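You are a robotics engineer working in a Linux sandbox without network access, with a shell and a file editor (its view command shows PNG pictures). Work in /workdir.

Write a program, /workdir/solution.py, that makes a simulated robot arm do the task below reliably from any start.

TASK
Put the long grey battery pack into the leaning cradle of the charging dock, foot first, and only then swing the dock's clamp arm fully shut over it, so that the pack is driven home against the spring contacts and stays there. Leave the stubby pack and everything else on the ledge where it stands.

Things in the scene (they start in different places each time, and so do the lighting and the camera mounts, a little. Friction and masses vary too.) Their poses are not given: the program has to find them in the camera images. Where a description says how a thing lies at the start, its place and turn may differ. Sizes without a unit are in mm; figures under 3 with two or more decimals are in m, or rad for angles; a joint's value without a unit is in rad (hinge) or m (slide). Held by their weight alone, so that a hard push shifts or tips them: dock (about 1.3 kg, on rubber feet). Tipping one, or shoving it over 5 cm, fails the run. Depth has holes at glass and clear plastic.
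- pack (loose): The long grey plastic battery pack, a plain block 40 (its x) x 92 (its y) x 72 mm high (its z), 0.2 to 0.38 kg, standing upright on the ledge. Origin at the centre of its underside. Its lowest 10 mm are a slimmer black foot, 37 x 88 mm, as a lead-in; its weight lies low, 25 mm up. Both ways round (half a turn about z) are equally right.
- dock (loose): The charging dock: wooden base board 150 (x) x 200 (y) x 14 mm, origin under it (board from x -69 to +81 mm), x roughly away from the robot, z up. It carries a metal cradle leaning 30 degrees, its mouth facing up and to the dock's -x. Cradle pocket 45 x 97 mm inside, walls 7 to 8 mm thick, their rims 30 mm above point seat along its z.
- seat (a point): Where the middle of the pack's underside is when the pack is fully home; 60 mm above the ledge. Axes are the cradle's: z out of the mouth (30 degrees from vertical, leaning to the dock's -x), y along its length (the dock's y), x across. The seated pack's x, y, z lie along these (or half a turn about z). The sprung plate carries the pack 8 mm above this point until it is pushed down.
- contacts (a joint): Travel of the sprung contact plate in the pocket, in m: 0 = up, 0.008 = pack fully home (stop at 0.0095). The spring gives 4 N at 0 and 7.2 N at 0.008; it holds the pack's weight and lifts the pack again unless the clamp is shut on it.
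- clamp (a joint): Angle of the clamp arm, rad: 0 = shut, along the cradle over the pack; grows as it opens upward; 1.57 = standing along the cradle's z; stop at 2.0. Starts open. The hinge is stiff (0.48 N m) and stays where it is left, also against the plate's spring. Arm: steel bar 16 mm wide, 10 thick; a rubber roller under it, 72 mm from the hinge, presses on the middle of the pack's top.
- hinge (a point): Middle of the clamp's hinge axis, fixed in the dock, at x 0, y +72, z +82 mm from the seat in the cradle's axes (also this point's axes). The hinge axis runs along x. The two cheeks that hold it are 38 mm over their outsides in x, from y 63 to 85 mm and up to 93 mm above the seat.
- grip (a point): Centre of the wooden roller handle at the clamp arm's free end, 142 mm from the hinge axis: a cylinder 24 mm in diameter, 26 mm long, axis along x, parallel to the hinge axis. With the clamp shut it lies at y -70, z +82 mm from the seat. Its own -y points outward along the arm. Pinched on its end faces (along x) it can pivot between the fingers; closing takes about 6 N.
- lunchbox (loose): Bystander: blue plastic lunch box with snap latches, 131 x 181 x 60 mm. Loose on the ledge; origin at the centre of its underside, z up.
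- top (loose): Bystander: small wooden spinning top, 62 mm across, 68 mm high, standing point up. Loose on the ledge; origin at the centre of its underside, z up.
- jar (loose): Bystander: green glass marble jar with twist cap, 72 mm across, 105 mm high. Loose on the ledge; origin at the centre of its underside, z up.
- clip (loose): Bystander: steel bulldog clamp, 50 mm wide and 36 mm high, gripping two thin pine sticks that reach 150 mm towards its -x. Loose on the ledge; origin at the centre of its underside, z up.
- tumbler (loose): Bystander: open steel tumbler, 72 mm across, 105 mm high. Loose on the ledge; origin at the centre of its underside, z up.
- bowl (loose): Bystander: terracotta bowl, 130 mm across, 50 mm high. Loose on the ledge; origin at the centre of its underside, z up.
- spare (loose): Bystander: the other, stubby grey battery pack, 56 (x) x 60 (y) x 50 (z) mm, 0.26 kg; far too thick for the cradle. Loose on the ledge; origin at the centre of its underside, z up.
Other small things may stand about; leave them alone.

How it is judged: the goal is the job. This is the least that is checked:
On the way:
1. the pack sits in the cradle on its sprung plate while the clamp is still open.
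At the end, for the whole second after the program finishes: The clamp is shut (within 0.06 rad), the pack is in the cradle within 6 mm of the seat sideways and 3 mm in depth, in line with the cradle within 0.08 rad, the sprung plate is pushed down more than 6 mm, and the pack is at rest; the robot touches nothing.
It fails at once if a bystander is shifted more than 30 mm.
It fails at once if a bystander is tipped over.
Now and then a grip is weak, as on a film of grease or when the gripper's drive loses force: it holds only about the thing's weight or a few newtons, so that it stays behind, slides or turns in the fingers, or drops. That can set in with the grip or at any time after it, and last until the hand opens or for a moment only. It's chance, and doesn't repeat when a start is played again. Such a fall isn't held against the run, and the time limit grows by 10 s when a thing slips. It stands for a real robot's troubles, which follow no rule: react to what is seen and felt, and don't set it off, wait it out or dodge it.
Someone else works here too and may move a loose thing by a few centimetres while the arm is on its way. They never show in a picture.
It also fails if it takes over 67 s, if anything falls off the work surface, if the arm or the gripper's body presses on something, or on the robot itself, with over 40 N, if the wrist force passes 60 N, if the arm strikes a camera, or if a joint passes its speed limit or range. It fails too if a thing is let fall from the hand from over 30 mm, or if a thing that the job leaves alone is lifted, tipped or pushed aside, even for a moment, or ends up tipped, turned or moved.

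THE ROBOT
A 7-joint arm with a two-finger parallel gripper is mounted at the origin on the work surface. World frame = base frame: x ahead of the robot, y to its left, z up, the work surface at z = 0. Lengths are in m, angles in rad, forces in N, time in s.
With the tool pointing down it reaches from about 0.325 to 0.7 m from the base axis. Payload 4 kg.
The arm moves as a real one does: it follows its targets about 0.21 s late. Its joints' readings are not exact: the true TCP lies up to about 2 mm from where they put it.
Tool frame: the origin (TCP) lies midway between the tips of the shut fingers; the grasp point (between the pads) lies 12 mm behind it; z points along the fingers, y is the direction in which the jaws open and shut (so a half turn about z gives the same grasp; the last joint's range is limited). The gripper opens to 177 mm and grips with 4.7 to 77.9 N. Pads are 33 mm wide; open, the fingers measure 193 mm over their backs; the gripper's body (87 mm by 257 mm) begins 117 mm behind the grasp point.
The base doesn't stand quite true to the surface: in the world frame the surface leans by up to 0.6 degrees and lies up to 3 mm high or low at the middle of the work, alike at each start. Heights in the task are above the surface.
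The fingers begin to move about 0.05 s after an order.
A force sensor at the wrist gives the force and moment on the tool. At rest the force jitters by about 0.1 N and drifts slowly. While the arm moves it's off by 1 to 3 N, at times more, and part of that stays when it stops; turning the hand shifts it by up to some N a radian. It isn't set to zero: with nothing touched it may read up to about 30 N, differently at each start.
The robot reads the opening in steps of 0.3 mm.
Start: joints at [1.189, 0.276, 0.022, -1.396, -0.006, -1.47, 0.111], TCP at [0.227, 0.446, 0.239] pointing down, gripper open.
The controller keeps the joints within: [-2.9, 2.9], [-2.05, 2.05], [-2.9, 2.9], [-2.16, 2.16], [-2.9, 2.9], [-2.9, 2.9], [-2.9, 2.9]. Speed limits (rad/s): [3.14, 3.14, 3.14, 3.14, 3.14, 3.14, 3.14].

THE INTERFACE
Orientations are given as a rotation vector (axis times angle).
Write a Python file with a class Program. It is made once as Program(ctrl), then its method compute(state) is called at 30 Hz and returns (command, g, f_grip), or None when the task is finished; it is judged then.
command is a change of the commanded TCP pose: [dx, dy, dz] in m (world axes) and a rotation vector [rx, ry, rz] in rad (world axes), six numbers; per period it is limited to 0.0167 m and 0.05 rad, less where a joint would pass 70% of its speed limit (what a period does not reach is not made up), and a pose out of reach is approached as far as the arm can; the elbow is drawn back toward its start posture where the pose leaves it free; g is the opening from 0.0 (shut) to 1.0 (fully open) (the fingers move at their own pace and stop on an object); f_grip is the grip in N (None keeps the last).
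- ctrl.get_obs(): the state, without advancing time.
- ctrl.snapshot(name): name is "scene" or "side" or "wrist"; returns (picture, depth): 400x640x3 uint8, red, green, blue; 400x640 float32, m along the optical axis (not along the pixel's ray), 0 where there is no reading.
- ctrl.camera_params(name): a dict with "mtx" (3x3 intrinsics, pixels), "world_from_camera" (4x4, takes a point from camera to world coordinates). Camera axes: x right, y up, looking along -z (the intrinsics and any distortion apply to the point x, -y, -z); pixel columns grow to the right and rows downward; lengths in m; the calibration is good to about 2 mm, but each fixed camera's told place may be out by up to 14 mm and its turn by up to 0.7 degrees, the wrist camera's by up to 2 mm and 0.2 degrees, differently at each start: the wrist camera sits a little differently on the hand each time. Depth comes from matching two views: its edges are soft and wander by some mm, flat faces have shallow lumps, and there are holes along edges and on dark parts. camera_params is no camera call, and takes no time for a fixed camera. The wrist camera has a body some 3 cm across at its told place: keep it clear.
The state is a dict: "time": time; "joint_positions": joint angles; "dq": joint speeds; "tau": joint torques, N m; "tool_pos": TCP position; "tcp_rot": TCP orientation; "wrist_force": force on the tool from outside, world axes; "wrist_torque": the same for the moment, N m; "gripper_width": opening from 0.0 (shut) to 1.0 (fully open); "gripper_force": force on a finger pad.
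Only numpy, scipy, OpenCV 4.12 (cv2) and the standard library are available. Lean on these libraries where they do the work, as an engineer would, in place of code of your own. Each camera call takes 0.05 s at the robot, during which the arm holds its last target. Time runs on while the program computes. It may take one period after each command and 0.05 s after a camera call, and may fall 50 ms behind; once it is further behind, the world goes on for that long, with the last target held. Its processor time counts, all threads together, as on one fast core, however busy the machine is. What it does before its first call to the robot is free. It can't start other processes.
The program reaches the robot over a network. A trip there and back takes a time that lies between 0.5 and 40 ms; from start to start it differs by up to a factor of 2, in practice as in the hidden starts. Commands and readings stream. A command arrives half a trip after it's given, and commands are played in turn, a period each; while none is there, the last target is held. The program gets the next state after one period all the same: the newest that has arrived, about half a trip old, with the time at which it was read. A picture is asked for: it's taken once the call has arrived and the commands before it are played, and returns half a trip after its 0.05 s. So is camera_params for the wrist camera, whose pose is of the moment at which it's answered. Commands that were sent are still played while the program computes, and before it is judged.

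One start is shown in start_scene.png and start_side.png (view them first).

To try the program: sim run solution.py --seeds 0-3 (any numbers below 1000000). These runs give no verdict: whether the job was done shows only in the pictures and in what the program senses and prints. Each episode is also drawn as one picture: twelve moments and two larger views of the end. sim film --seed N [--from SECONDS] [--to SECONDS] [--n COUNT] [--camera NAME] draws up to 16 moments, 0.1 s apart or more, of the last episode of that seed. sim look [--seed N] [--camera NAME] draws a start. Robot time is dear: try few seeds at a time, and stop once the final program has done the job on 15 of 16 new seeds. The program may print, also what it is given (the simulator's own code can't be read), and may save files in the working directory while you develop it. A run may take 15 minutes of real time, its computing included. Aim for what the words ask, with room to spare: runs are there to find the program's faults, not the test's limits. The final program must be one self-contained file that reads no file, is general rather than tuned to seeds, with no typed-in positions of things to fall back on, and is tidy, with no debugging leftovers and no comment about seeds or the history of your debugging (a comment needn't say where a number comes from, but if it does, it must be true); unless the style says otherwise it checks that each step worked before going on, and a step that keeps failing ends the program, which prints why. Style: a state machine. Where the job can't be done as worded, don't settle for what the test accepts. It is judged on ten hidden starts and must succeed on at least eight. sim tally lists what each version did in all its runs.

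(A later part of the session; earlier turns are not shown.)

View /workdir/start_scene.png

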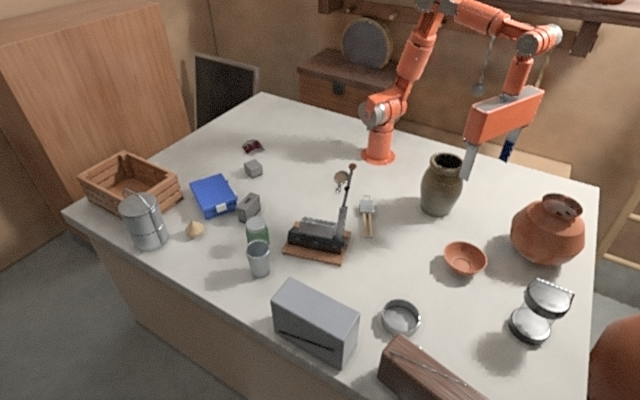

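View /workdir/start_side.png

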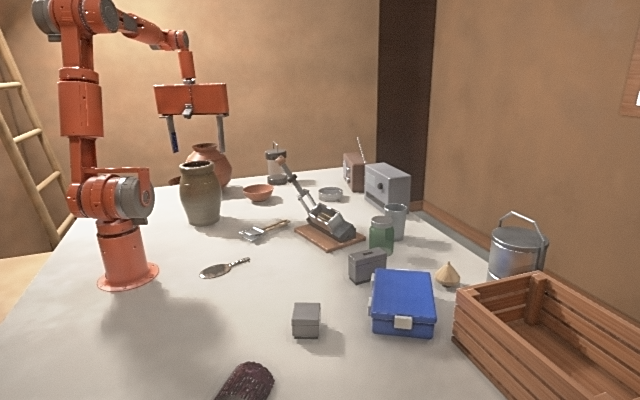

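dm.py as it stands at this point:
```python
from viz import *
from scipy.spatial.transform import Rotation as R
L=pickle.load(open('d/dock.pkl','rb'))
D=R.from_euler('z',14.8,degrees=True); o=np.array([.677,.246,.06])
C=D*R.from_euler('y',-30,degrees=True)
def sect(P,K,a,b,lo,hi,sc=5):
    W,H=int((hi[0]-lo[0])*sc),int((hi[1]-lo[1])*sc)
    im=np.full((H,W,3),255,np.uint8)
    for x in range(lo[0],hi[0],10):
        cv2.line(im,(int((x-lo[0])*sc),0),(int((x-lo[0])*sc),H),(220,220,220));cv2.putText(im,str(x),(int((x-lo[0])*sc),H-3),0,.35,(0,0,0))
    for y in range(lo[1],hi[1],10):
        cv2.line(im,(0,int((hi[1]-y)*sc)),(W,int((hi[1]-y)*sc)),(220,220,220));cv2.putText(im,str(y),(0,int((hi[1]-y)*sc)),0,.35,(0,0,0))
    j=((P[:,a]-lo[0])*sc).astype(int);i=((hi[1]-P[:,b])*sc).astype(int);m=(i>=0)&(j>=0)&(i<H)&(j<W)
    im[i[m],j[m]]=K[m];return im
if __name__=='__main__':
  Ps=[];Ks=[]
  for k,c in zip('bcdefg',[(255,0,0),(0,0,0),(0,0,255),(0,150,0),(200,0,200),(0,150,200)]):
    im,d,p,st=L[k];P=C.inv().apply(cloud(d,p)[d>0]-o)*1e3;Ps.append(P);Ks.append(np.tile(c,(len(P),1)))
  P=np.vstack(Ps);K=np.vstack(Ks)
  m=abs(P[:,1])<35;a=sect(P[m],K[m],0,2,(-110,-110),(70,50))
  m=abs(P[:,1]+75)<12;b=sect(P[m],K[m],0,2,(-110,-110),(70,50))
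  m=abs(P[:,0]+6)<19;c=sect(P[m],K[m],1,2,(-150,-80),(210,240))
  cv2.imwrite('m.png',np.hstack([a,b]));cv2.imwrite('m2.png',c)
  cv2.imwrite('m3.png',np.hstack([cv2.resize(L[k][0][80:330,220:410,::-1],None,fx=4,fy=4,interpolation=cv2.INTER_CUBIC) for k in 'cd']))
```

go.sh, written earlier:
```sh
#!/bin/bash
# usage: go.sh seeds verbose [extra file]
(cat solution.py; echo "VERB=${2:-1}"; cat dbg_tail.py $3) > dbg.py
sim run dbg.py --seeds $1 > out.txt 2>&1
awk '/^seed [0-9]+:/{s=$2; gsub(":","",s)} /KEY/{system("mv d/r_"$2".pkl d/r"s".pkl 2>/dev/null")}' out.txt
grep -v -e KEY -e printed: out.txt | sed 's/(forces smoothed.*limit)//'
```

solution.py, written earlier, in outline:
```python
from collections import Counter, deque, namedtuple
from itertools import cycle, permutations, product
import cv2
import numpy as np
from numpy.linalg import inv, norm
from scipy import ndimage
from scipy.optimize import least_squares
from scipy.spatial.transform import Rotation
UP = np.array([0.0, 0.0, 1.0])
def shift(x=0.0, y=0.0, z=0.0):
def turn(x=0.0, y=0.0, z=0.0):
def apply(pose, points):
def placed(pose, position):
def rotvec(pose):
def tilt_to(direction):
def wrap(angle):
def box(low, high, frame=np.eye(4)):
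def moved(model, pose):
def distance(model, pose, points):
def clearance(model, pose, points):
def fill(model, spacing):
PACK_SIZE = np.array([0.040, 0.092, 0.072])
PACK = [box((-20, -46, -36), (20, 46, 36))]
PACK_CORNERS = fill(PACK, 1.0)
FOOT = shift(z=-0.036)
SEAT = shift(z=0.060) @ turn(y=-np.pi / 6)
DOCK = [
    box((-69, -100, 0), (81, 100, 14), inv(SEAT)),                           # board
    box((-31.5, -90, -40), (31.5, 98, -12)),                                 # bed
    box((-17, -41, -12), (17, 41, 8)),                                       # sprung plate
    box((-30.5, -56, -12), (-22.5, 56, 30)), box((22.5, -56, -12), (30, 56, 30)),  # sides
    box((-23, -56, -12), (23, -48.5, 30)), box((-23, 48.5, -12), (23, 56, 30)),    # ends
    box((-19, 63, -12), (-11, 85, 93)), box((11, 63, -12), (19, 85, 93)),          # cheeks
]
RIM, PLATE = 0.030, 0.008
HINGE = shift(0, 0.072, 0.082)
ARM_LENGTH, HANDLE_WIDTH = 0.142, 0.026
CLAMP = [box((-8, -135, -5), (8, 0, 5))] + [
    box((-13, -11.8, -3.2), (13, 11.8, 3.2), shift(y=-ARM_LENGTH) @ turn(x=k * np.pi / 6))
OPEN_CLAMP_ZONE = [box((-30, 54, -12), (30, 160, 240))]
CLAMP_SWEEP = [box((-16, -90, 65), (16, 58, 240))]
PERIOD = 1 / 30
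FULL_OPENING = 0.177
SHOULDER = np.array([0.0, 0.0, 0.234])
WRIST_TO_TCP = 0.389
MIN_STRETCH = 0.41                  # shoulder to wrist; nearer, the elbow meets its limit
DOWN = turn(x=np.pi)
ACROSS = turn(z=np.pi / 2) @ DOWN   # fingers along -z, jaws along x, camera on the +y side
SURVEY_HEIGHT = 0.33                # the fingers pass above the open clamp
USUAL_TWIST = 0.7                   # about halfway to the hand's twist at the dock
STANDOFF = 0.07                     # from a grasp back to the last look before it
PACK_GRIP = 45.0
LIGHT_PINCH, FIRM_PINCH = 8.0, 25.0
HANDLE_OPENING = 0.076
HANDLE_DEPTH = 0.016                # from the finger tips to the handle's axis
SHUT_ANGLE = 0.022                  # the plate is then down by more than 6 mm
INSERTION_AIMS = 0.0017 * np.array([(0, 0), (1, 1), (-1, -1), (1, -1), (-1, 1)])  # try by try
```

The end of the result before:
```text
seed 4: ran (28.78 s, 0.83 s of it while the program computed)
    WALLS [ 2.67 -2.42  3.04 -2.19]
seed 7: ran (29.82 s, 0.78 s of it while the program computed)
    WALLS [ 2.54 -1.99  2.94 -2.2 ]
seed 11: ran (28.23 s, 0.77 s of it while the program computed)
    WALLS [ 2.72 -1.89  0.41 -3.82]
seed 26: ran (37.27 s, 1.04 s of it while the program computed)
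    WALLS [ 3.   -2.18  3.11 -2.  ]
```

```bash
cd /workdir; cat > t7.py <<'E'
import pickle,sys
from solution import *
from dm import sect
rows=[]
for s in (11,4):
  V,Q=pickle.load(open(f'd/r{s}.pkl','rb'))
  A=[v for v in V if v['n']=='align_pack'][-1];D=A['dock'];Ps=[];Ks=[];Hs=[]
  for n,c in(('lift_pack',(255,0,0)),('carry_to_dock',(0,0,0)),('align_pack',(0,0,255))):
    v=[v for v in V if v['n']==n][-1];w=View(v['im'],v['d'],v['K'],v['cam']);w.hide_hand(v['hand'],v['w'])
    P=apply(inv(D),w.points[w.valid])*1e3;Ps.append(P);Ks.append(np.tile(c,(len(P),1)));Hs.append(apply(inv(v['hand']@A['held']),w.points[w.valid])*1e3)
  P=np.vstack(Ps);K=np.vstack(Ks);H=np.vstack(Hs)
  m=abs(P[:,0])<19;a=sect(P[m],K[m],1,2,(0,-20),(100,100),6)
  m=abs(H[:,0])<17;b=sect(H[m],K[m],1,2,(0,-60),(100,60),6)
  rows.append(np.hstack([a,b]))
  for q in [q for q in Q if q['n']=='release_pack'][::8]*(s==11): print(((inv(D)@q['hand'])[:3,3]*1e3).round(1),((q['wrist_force']-q['fz'])@D[:3,:3]).round(1))
cv2.imwrite('m.png',np.vstack(rows))
E
python3 t7.py
```

View /workdir/m.png

```text
[ 0.9 -0.  47.2] [-1.  -0.5  4.5]
[ 0.9 -0.  46.7] [-0.1 -1.1  5.1]
[ 0.6 -0.3 49. ] [0.3 0.7 4.2]
[ 0.  -1.2 49.9] [-0.1 -0.1 -0.4]
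[ 0.3 -1.2 50.1] [-0.  -0.2 -0.6]
[ 1.7 -0.  50.6] [ 0.1 -0.1 -0.6]
[ 2.8  0.  50.7] [ 0.1 -0.3 -1.1]
[ 3.7 -0.1 50.8] [-0.6 -0.4 -0.6]
[ 3.8 -0.2 50.9] [-2.9  0.2 -1. ]
[ 3.7 -0.3 50.8] [-2.2 -0.1 -1. ]
[ 3.7  1.1 51.6] [-0.5 -0.2 -0.9]
[ 3.7  1.2 51.7] [-0.1 -0.1 -0.1]
[ 3.2  1.2 51.6] [ 0.3  0.1 -0.3]
[ 1.2  1.2 51.5] [ 0.1  0.5 -0.2]
[ 0.2  1.2 51.5] [ 0.4  0.4 -0.4]
[-0.7  1.2 51.4] [0.6 0.3 0.1]
[-0.9  1.2 51.5] [ 2.1  0.1 -0.8]
[-1.   1.2 51.4] [ 5.9 -0.4  0.6]
[-0.8  1.  50.5] [4.4 0.8 0.5]
[-0.7  0.6 50.5] [ 0.1 -0.1 -0.4]
[-0.7  0.4 50.5] [-0.3  0.1  0.1]
[-0.7  0.3 50.4] [-0.6  0.3  0.4]
[-0.8  0.4 50.4] [ 1.2 -0.6 -0.7]
[-0.8  1.1 50.5] [ 1.2 -2.  -0.6]
[-0.7  1.3 50.5] [ 1.1 -1.7 -0.1]
[-0.4  1.  50.3] [-1.7 -0.3 -0.1]
[-0.4  0.1 50.4] [-1.2 -0.2  0. ]
[ 0.3 -1.1 50.8] [-1.5 -0.7  0.3]
[ 0.9 -2.5 50.8] [-1.3 -0.1  0.4]
[ 1.5 -3.5 50.8] [-1.2 -0.3  0.4]
[ 1.7 -3.6 51. ] [-1.2 -0.2  0.4]
[ 1.8 -3.6 51.2] [-1.3 -0.2  0.6]
[ 1.9 -3.6 51.4] [-1.2 -0.1  0.4]
```

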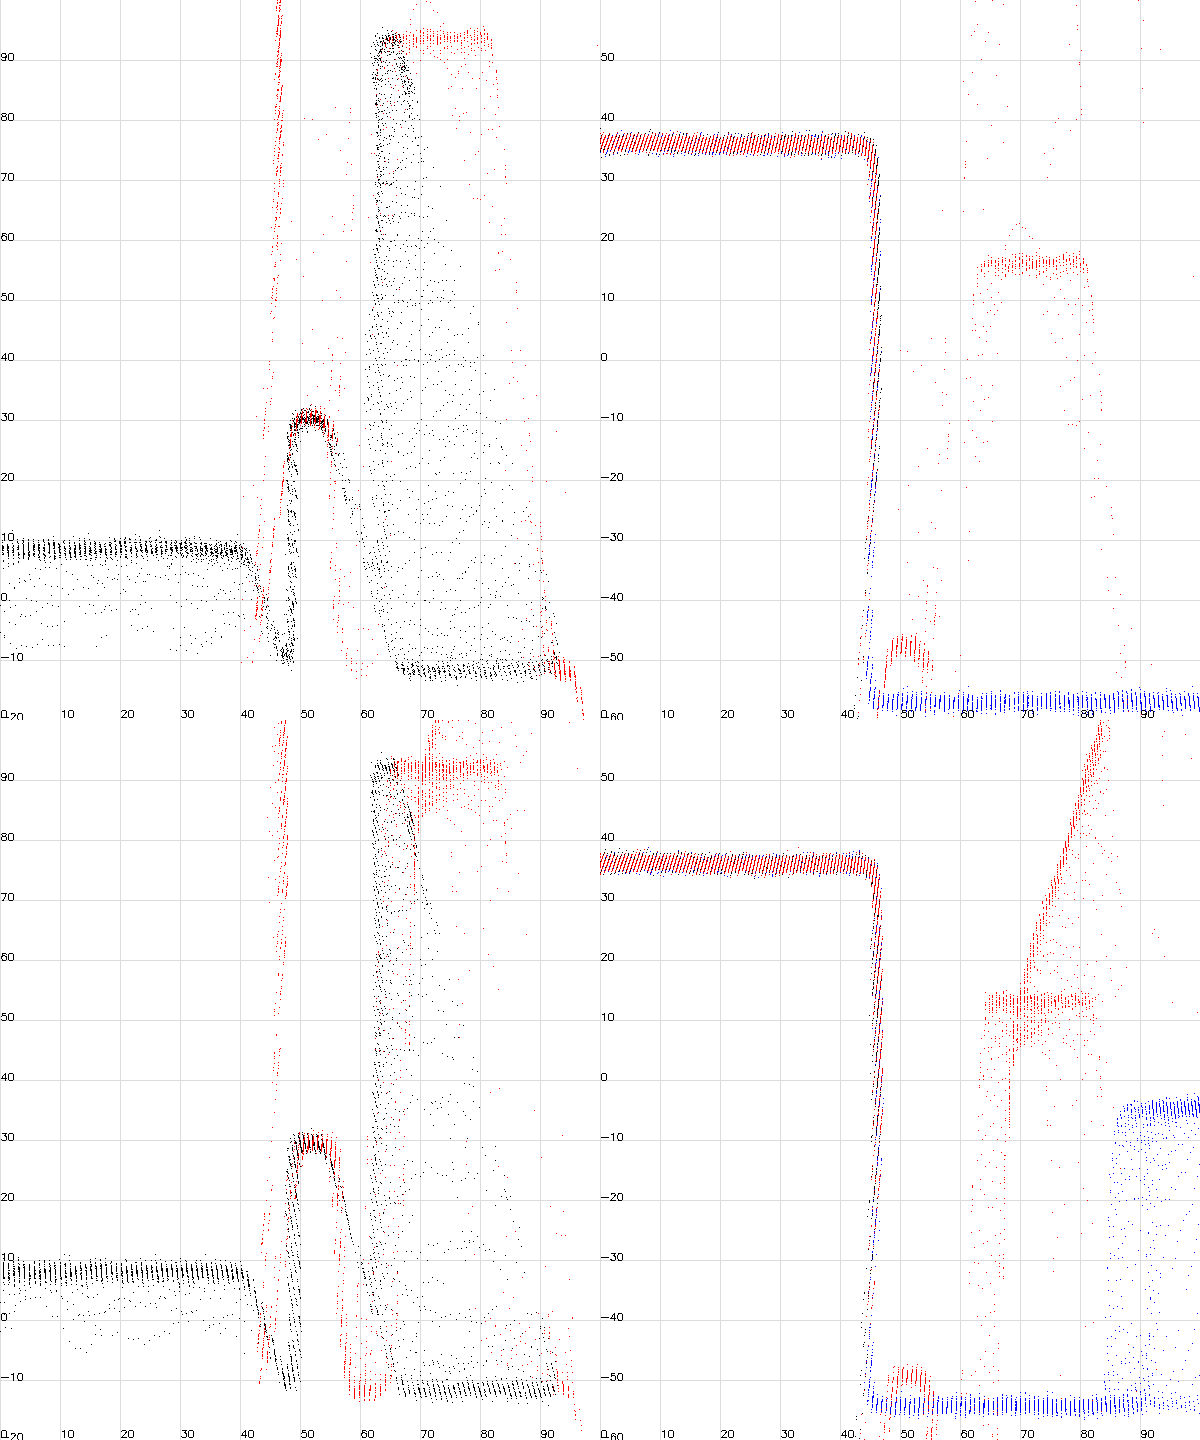

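```bash
cd /workdir; sim run solution.py --seeds 1000-1007 | grep -v printed: | sed 's/(forces smoothed.*limit)//'
```

```text
seed 1000: ran (32.53 s, 0.81 s of it while the program computed)
  peaks : {'wrist_N': 16.91, 'joint_speed': 0.35}; upsets: ['pack was moved 30 mm at 4.6 s']
    Done: clamp at 0.002 rad, pack 0.5 mm above its seat.
seed 1001: ran (32.09 s, 0.98 s of it while the program computed)
  peaks : {'wrist_N': 16.45, 'joint_speed': 0.26}; upsets: ['pack was moved 31 mm at 5.4 s']
    Done: clamp at 0.006 rad, pack 0.9 mm above its seat.
seed 1002: ran (33.41 s, 0.94 s of it while the program computed)
  peaks : {'wrist_N': 18.98, 'joint_speed': 0.37}
    Done: clamp at 0.006 rad, pack 1.0 mm above its seat.
seed 1003: ran (39.34 s, 1.14 s of it while the program computed)
  peaks : {'wrist_N': 18.57, 'joint_speed': 0.36}; upsets: ['pack was moved 34 mm at 4.5 s']
    12.0 s: the pack slipped as it was lifted; going on with let_go.
    Done: clamp at 0.003 rad, pack 0.7 mm above its seat.
seed 1004: ran (33.82 s, 0.86 s of it while the program computed)
  peaks : {'wrist_N': 18.99, 'joint_speed': 0.36}; upsets: ['pack was moved 32 mm at 4.7 s']
    Done: clamp at 0.006 rad, pack 0.9 mm above its seat.
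seed 1005: ran (32.56 s, 0.97 s of it while the program computed)
  peaks : {'wrist_N': 21.83, 'joint_speed': 0.35}
    Done: clamp at 0.002 rad, pack 0.6 mm above its seat.
seed 1006: ran (32.42 s, 0.82 s of it while the program computed)
  peaks : {'wrist_N': 24.26, 'joint_speed': 0.55}; upsets: ['pack was moved 27 mm at 4.9 s']
    Done: clamp at -0.001 rad, pack 0.2 mm above its seat.
seed 1007: ran (33.7 s, 0.97 s of it while the program computed)
  peaks : {'wrist_N': 18.71, 'joint_speed': 0.38}; upsets: ['pack was moved 19 mm at 4.5 s']
    Done: clamp at -0.006 rad, pack -0.4 mm above its seat.
seed 1000 drawn, picture: /workdir/pics/film_79_1000.png
seed 1001 drawn, picture: /workdir/pics/film_79_1001.png
seed 1002 drawn, picture: /workdir/pics/film_79_1002.png
seed 1003 drawn, picture: /workdir/pics/film_79_1003.png
seed 1004 drawn, picture: /workdir/pics/film_79_1004.png
seed 1005 drawn, picture: /workdir/pics/film_79_1005.png
seed 1006 drawn, picture: /workdir/pics/film_79_1006.png
seed 1007 drawn, picture: /workdir/pics/film_79_1007.png
8 run
```

```bash
cd /workdir; sim run solution.py --seeds 1008-1015 | grep -v -e printed: -e drawn | sed 's/(forces smoothed.*limit)//'; python3 - <<'E'
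import cv2,glob,numpy as np
for k,name in ((1000,'m.png'),(1008,'m2.png')):
    T=[]
    for s in range(k,k+8):
        im=cv2.imread(glob.glob(f'pics/film_*_{s}.png')[0])
        T.append(np.hstack([np.vstack([im[:225,:300],im[450:675,900:]]),cv2.resize(im[675:,:600],(660,450))]))
    cv2.imwrite(name,np.vstack([np.hstack(T[i:i+2]) for i in range(0,8,2)]))
E
```

View /workdir/m.png

View /workdir/m2.png

```text
seed 1008: ran (31.73 s, 0.93 s of it while the program computed)
  peaks : {'wrist_N': 18.72, 'joint_speed': 0.31}; upsets: ['pack was moved 19 mm at 4.2 s']
    Done: clamp at 0.000 rad, pack 0.4 mm above its seat.
seed 1009: ran (33.67 s, 0.84 s of it while the program computed)
  peaks : {'wrist_N': 19.35, 'joint_speed': 0.38}; upsets: ['pack was moved 32 mm at 5.1 s']
    Done: clamp at 0.001 rad, pack 0.4 mm above its seat.
seed 1010: ran (32.08 s, 0.82 s of it while the program computed)
  peaks : {'wrist_N': 19.38, 'joint_speed': 0.33}
    Done: clamp at 0.001 rad, pack 0.6 mm above its seat.
seed 1011: ran (32.44 s, 0.98 s of it while the program computed)
  peaks : {'wrist_N': 18.84, 'joint_speed': 0.39}; upsets: ['pack was moved 32 mm at 4.9 s']
    Done: clamp at -0.001 rad, pack 0.3 mm above its seat.
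seed 1012: ran (38.33 s, 1.04 s of it while the program computed)
  peaks : {'wrist_N': 21.06, 'joint_speed': 0.36}
    11.0 s: the pack slipped as it was lifted; going on with let_go.
    Done: clamp at 0.002 rad, pack 0.5 mm above its seat.
seed 1013: ran (32.25 s, 0.85 s of it while the program computed)
  peaks : {'wrist_N': 17.25, 'joint_speed': 0.24}; upsets: ['pack was moved 30 mm at 5.0 s']
    Done: clamp at 0.000 rad, pack 0.4 mm above its seat.
seed 1014: ran (32.22 s, 0.87 s of it while the program computed)
  peaks : {'wrist_N': 19.17, 'joint_speed': 0.36}
    Done: clamp at -0.003 rad, pack 0.1 mm above its seat.
seed 1015: ran (36.48 s, 1.1 s of it while the program computed)
  peaks : {'wrist_N': 17.65, 'joint_speed': 0.4}; upsets: ['pack was moved 29 mm at 4.5 s']
    15.7 s: the dock has moved; going on with carry_to_dock.
    Done: clamp at 0.008 rad, pack 1.1 mm above its seat.
8 run
```

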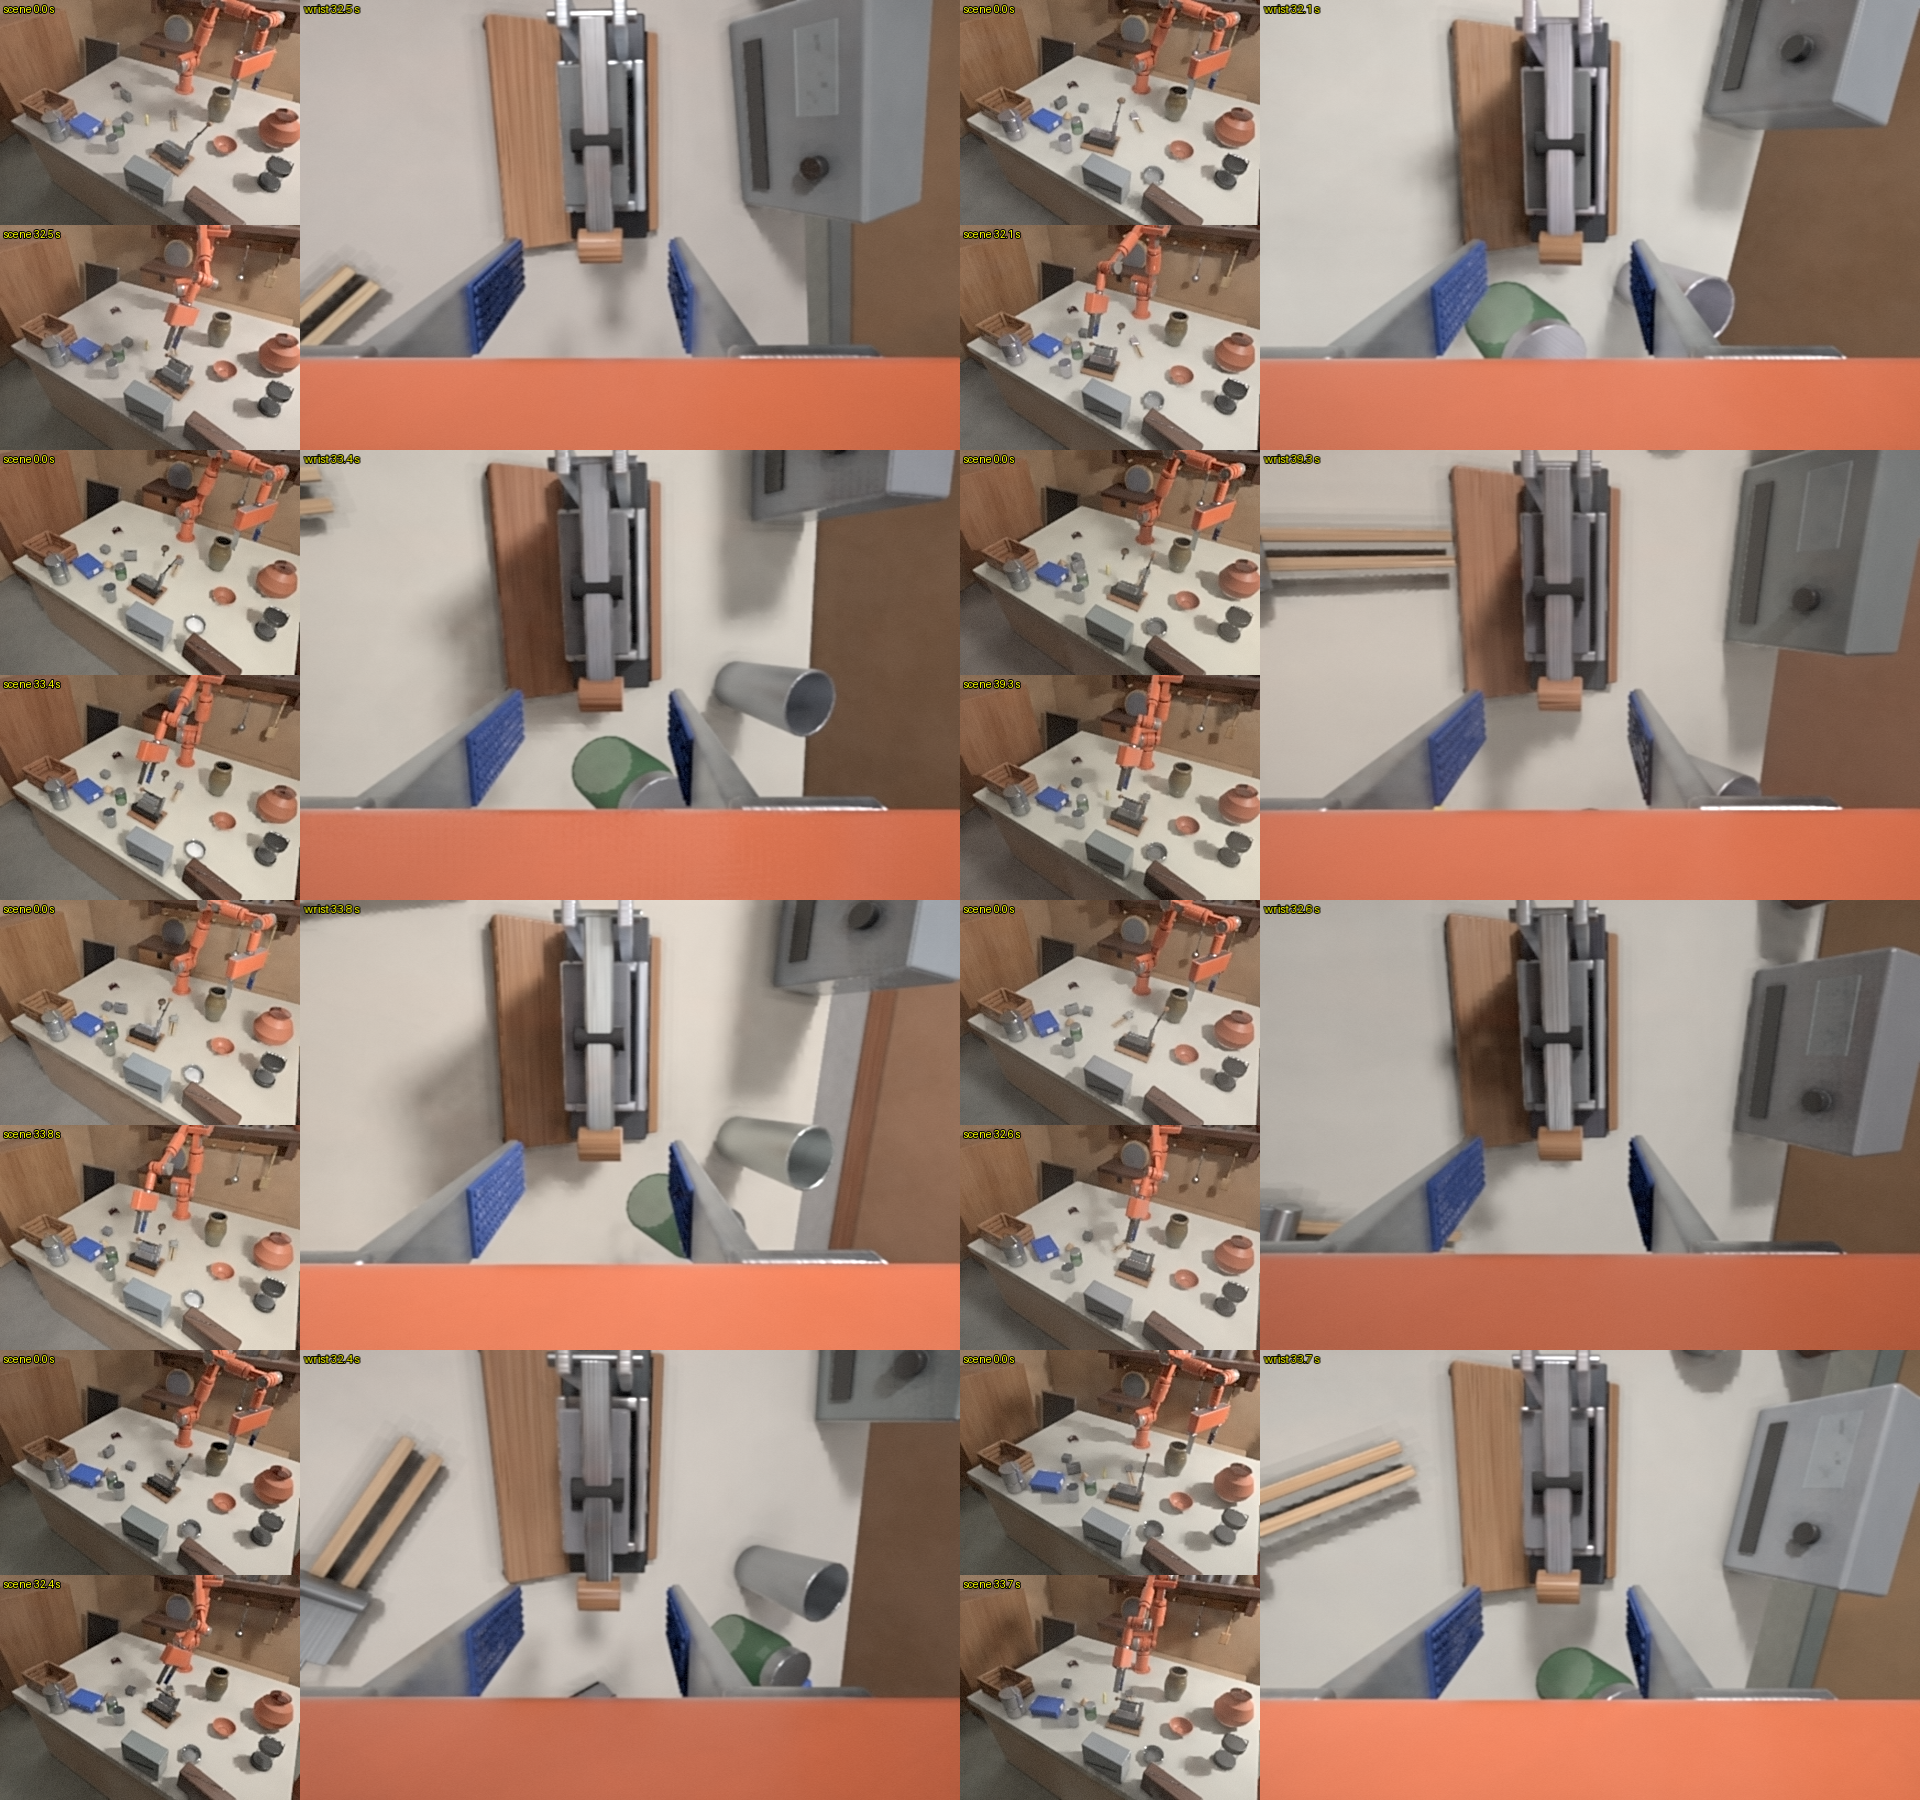

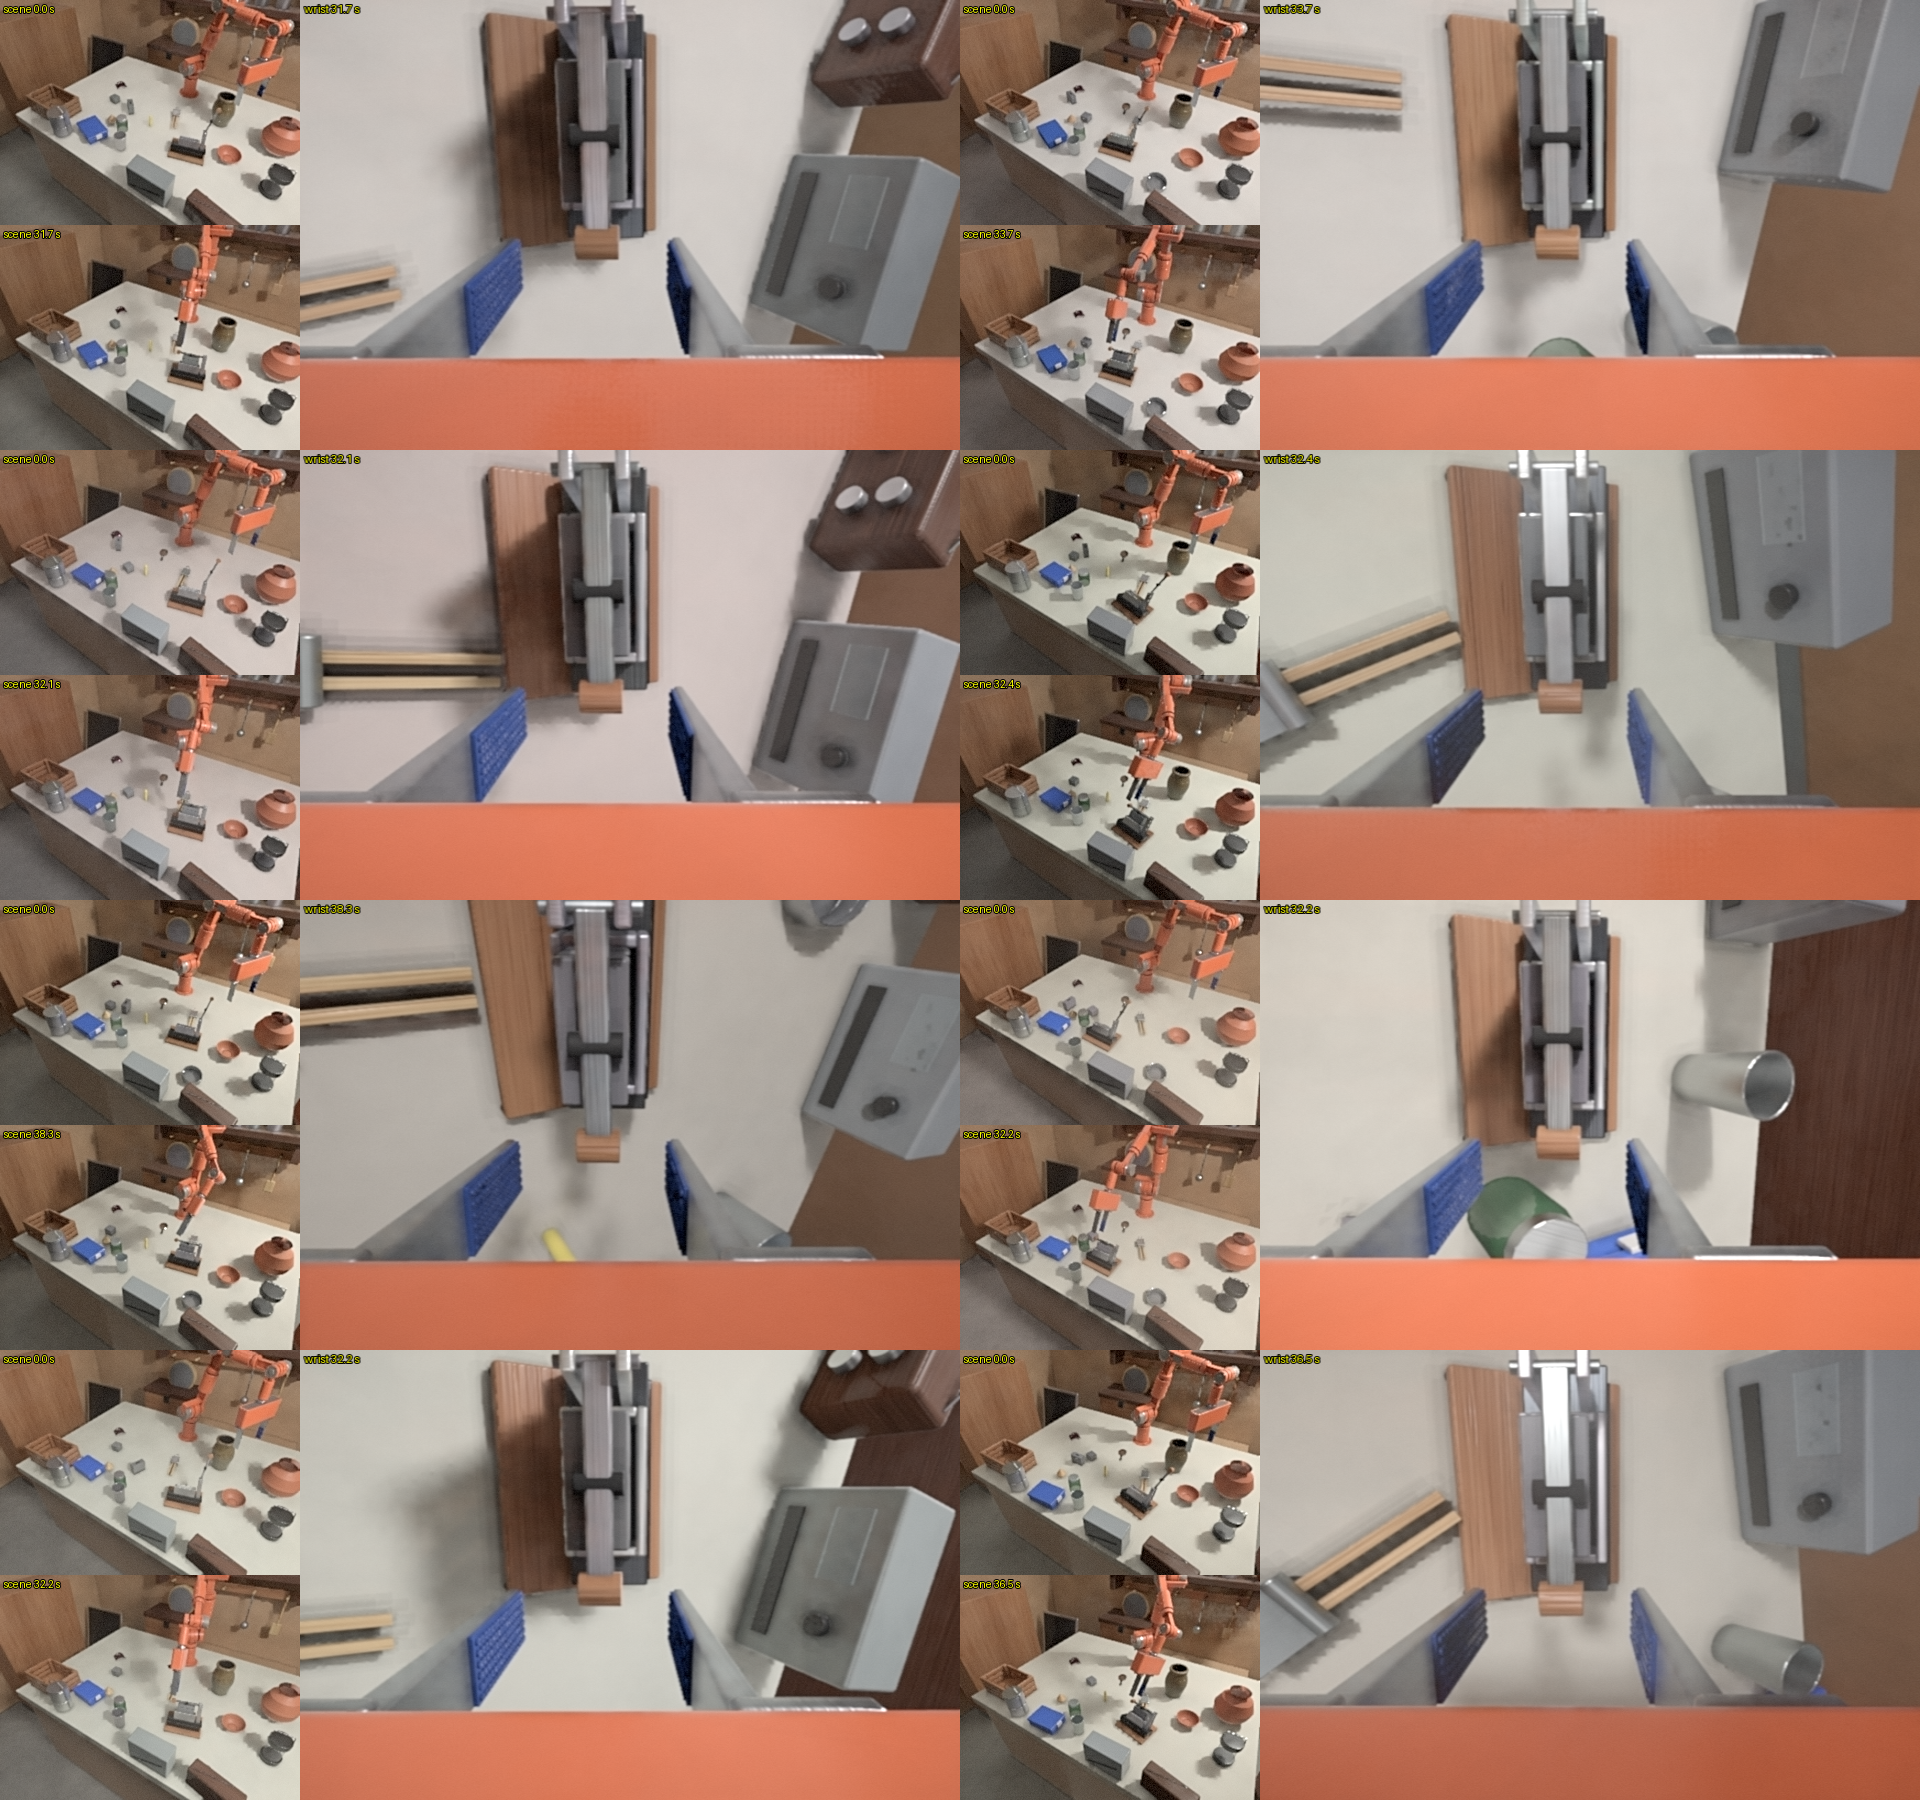

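```bash
cd /workdir; f=$(sim film --seed 1015 --from 13.3 --to 16.3 --n 9 --camera wrist | awk '{print $NF}'); cp $f m.png; sim tally | tail -6; grep -n -i -e seed -e 'open(' -e pickle -e debug solution.py; rm -rf d __pycache__ t[0-9].py inj*.py probe*.py dbg*.py ed.py go.sh sv.py tr.py viz.py dm.py kin.py coarse.py out.txt seeds.txt a.png b.png c.png m2.png m3.png; ls
```

View /workdir/m.png

```text
version 12, dbg.py: 6 runs, on seeds 13-14,16-17,19-20; peak wrist force 20 N, highest fall 94 mm, largest shift of a thing to be left alone 141 mm
version 13, dbg.py: 3 runs, on seeds 21-23; peak wrist force 18 N, highest fall 0 mm, largest shift of a thing to be left alone 0 mm
version 14, dbg.py: 2 runs, on seeds 24-25; peak wrist force 21 N, highest fall 14 mm, largest shift of a thing to be left alone 0 mm
version 15, dbg.py: 2 runs, on seeds 4,7; peak wrist force 31 N, highest fall 0 mm, largest shift of a thing to be left alone 0 mm
version 16, dbg.py: 4 runs, on seeds 4,7,11,26; peak wrist force 22 N, highest fall 0 mm, largest shift of a thing to be left alone 0 mm
version 17, solution.py as it stands: 16 runs, on seeds 1000-1015; peak wrist force 24 N, highest fall 0 mm, largest shift of a thing to be left alone 0 mm
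m.png
pics
solution.py
start_scene.png
start_side.png
```

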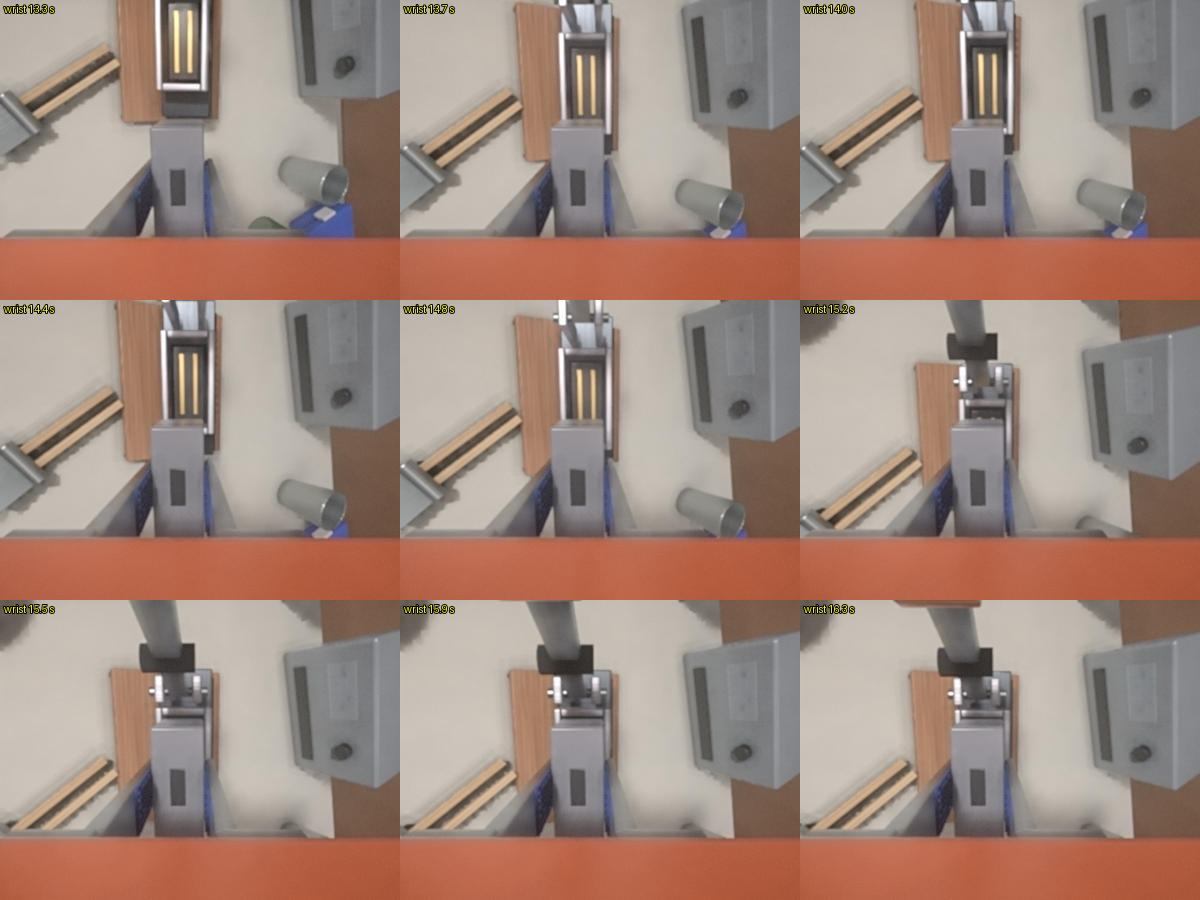

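```bash
cd /workdir; rm -f m.png; sim tally
```

```text
versions 1-5: 32 runs
version 6, dbg.py: 2 runs, on seeds 1,3; peak wrist force 22 N, highest fall 0 mm, largest shift of a thing to be left alone 0 mm
version 7, dbg.py: 6 runs, on seeds 4-9; peak wrist force 36 N, highest fall 1 mm, largest shift of a thing to be left alone 0 mm
version 8, dbg.py: 4 runs, on seeds 2,6,11,18; peak wrist force 19 N, highest fall 0 mm, largest shift of a thing to be left alone 0 mm
version 9, dbg.py: 3 runs, on seeds 2,6,11; peak wrist force 18 N, highest fall 0 mm, largest shift of a thing to be left alone 0 mm
version 10, dbg.py: 2 runs, on seeds 10,12; peak wrist force 20 N, highest fall 69 mm, largest shift of a thing to be left alone 0 mm
version 11, dbg.py: 5 runs, on seeds 13-17; peak wrist force 24 N, highest fall 94 mm, largest shift of a thing to be left alone 140 mm
version 12, dbg.py: 6 runs, on seeds 13-14,16-17,19-20; peak wrist force 20 N, highest fall 94 mm, largest shift of a thing to be left alone 141 mm
version 13, dbg.py: 3 runs, on seeds 21-23; peak wrist force 18 N, highest fall 0 mm, largest shift of a thing to be left alone 0 mm
version 14, dbg.py: 2 runs, on seeds 24-25; peak wrist force 21 N, highest fall 14 mm, largest shift of a thing to be left alone 0 mm
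version 15, dbg.py: 2 runs, on seeds 4,7; peak wrist force 31 N, highest fall 0 mm, largest shift of a thing to be left alone 0 mm
version 16, dbg.py: 4 runs, on seeds 4,7,11,26; peak wrist force 22 N, highest fall 0 mm, largest shift of a thing to be left alone 0 mm
version 17, solution.py as it stands: 16 runs, on seeds 1000-1015; peak wrist force 24 N, highest fall 0 mm, largest shift of a thing to be left alone 0 mm
```

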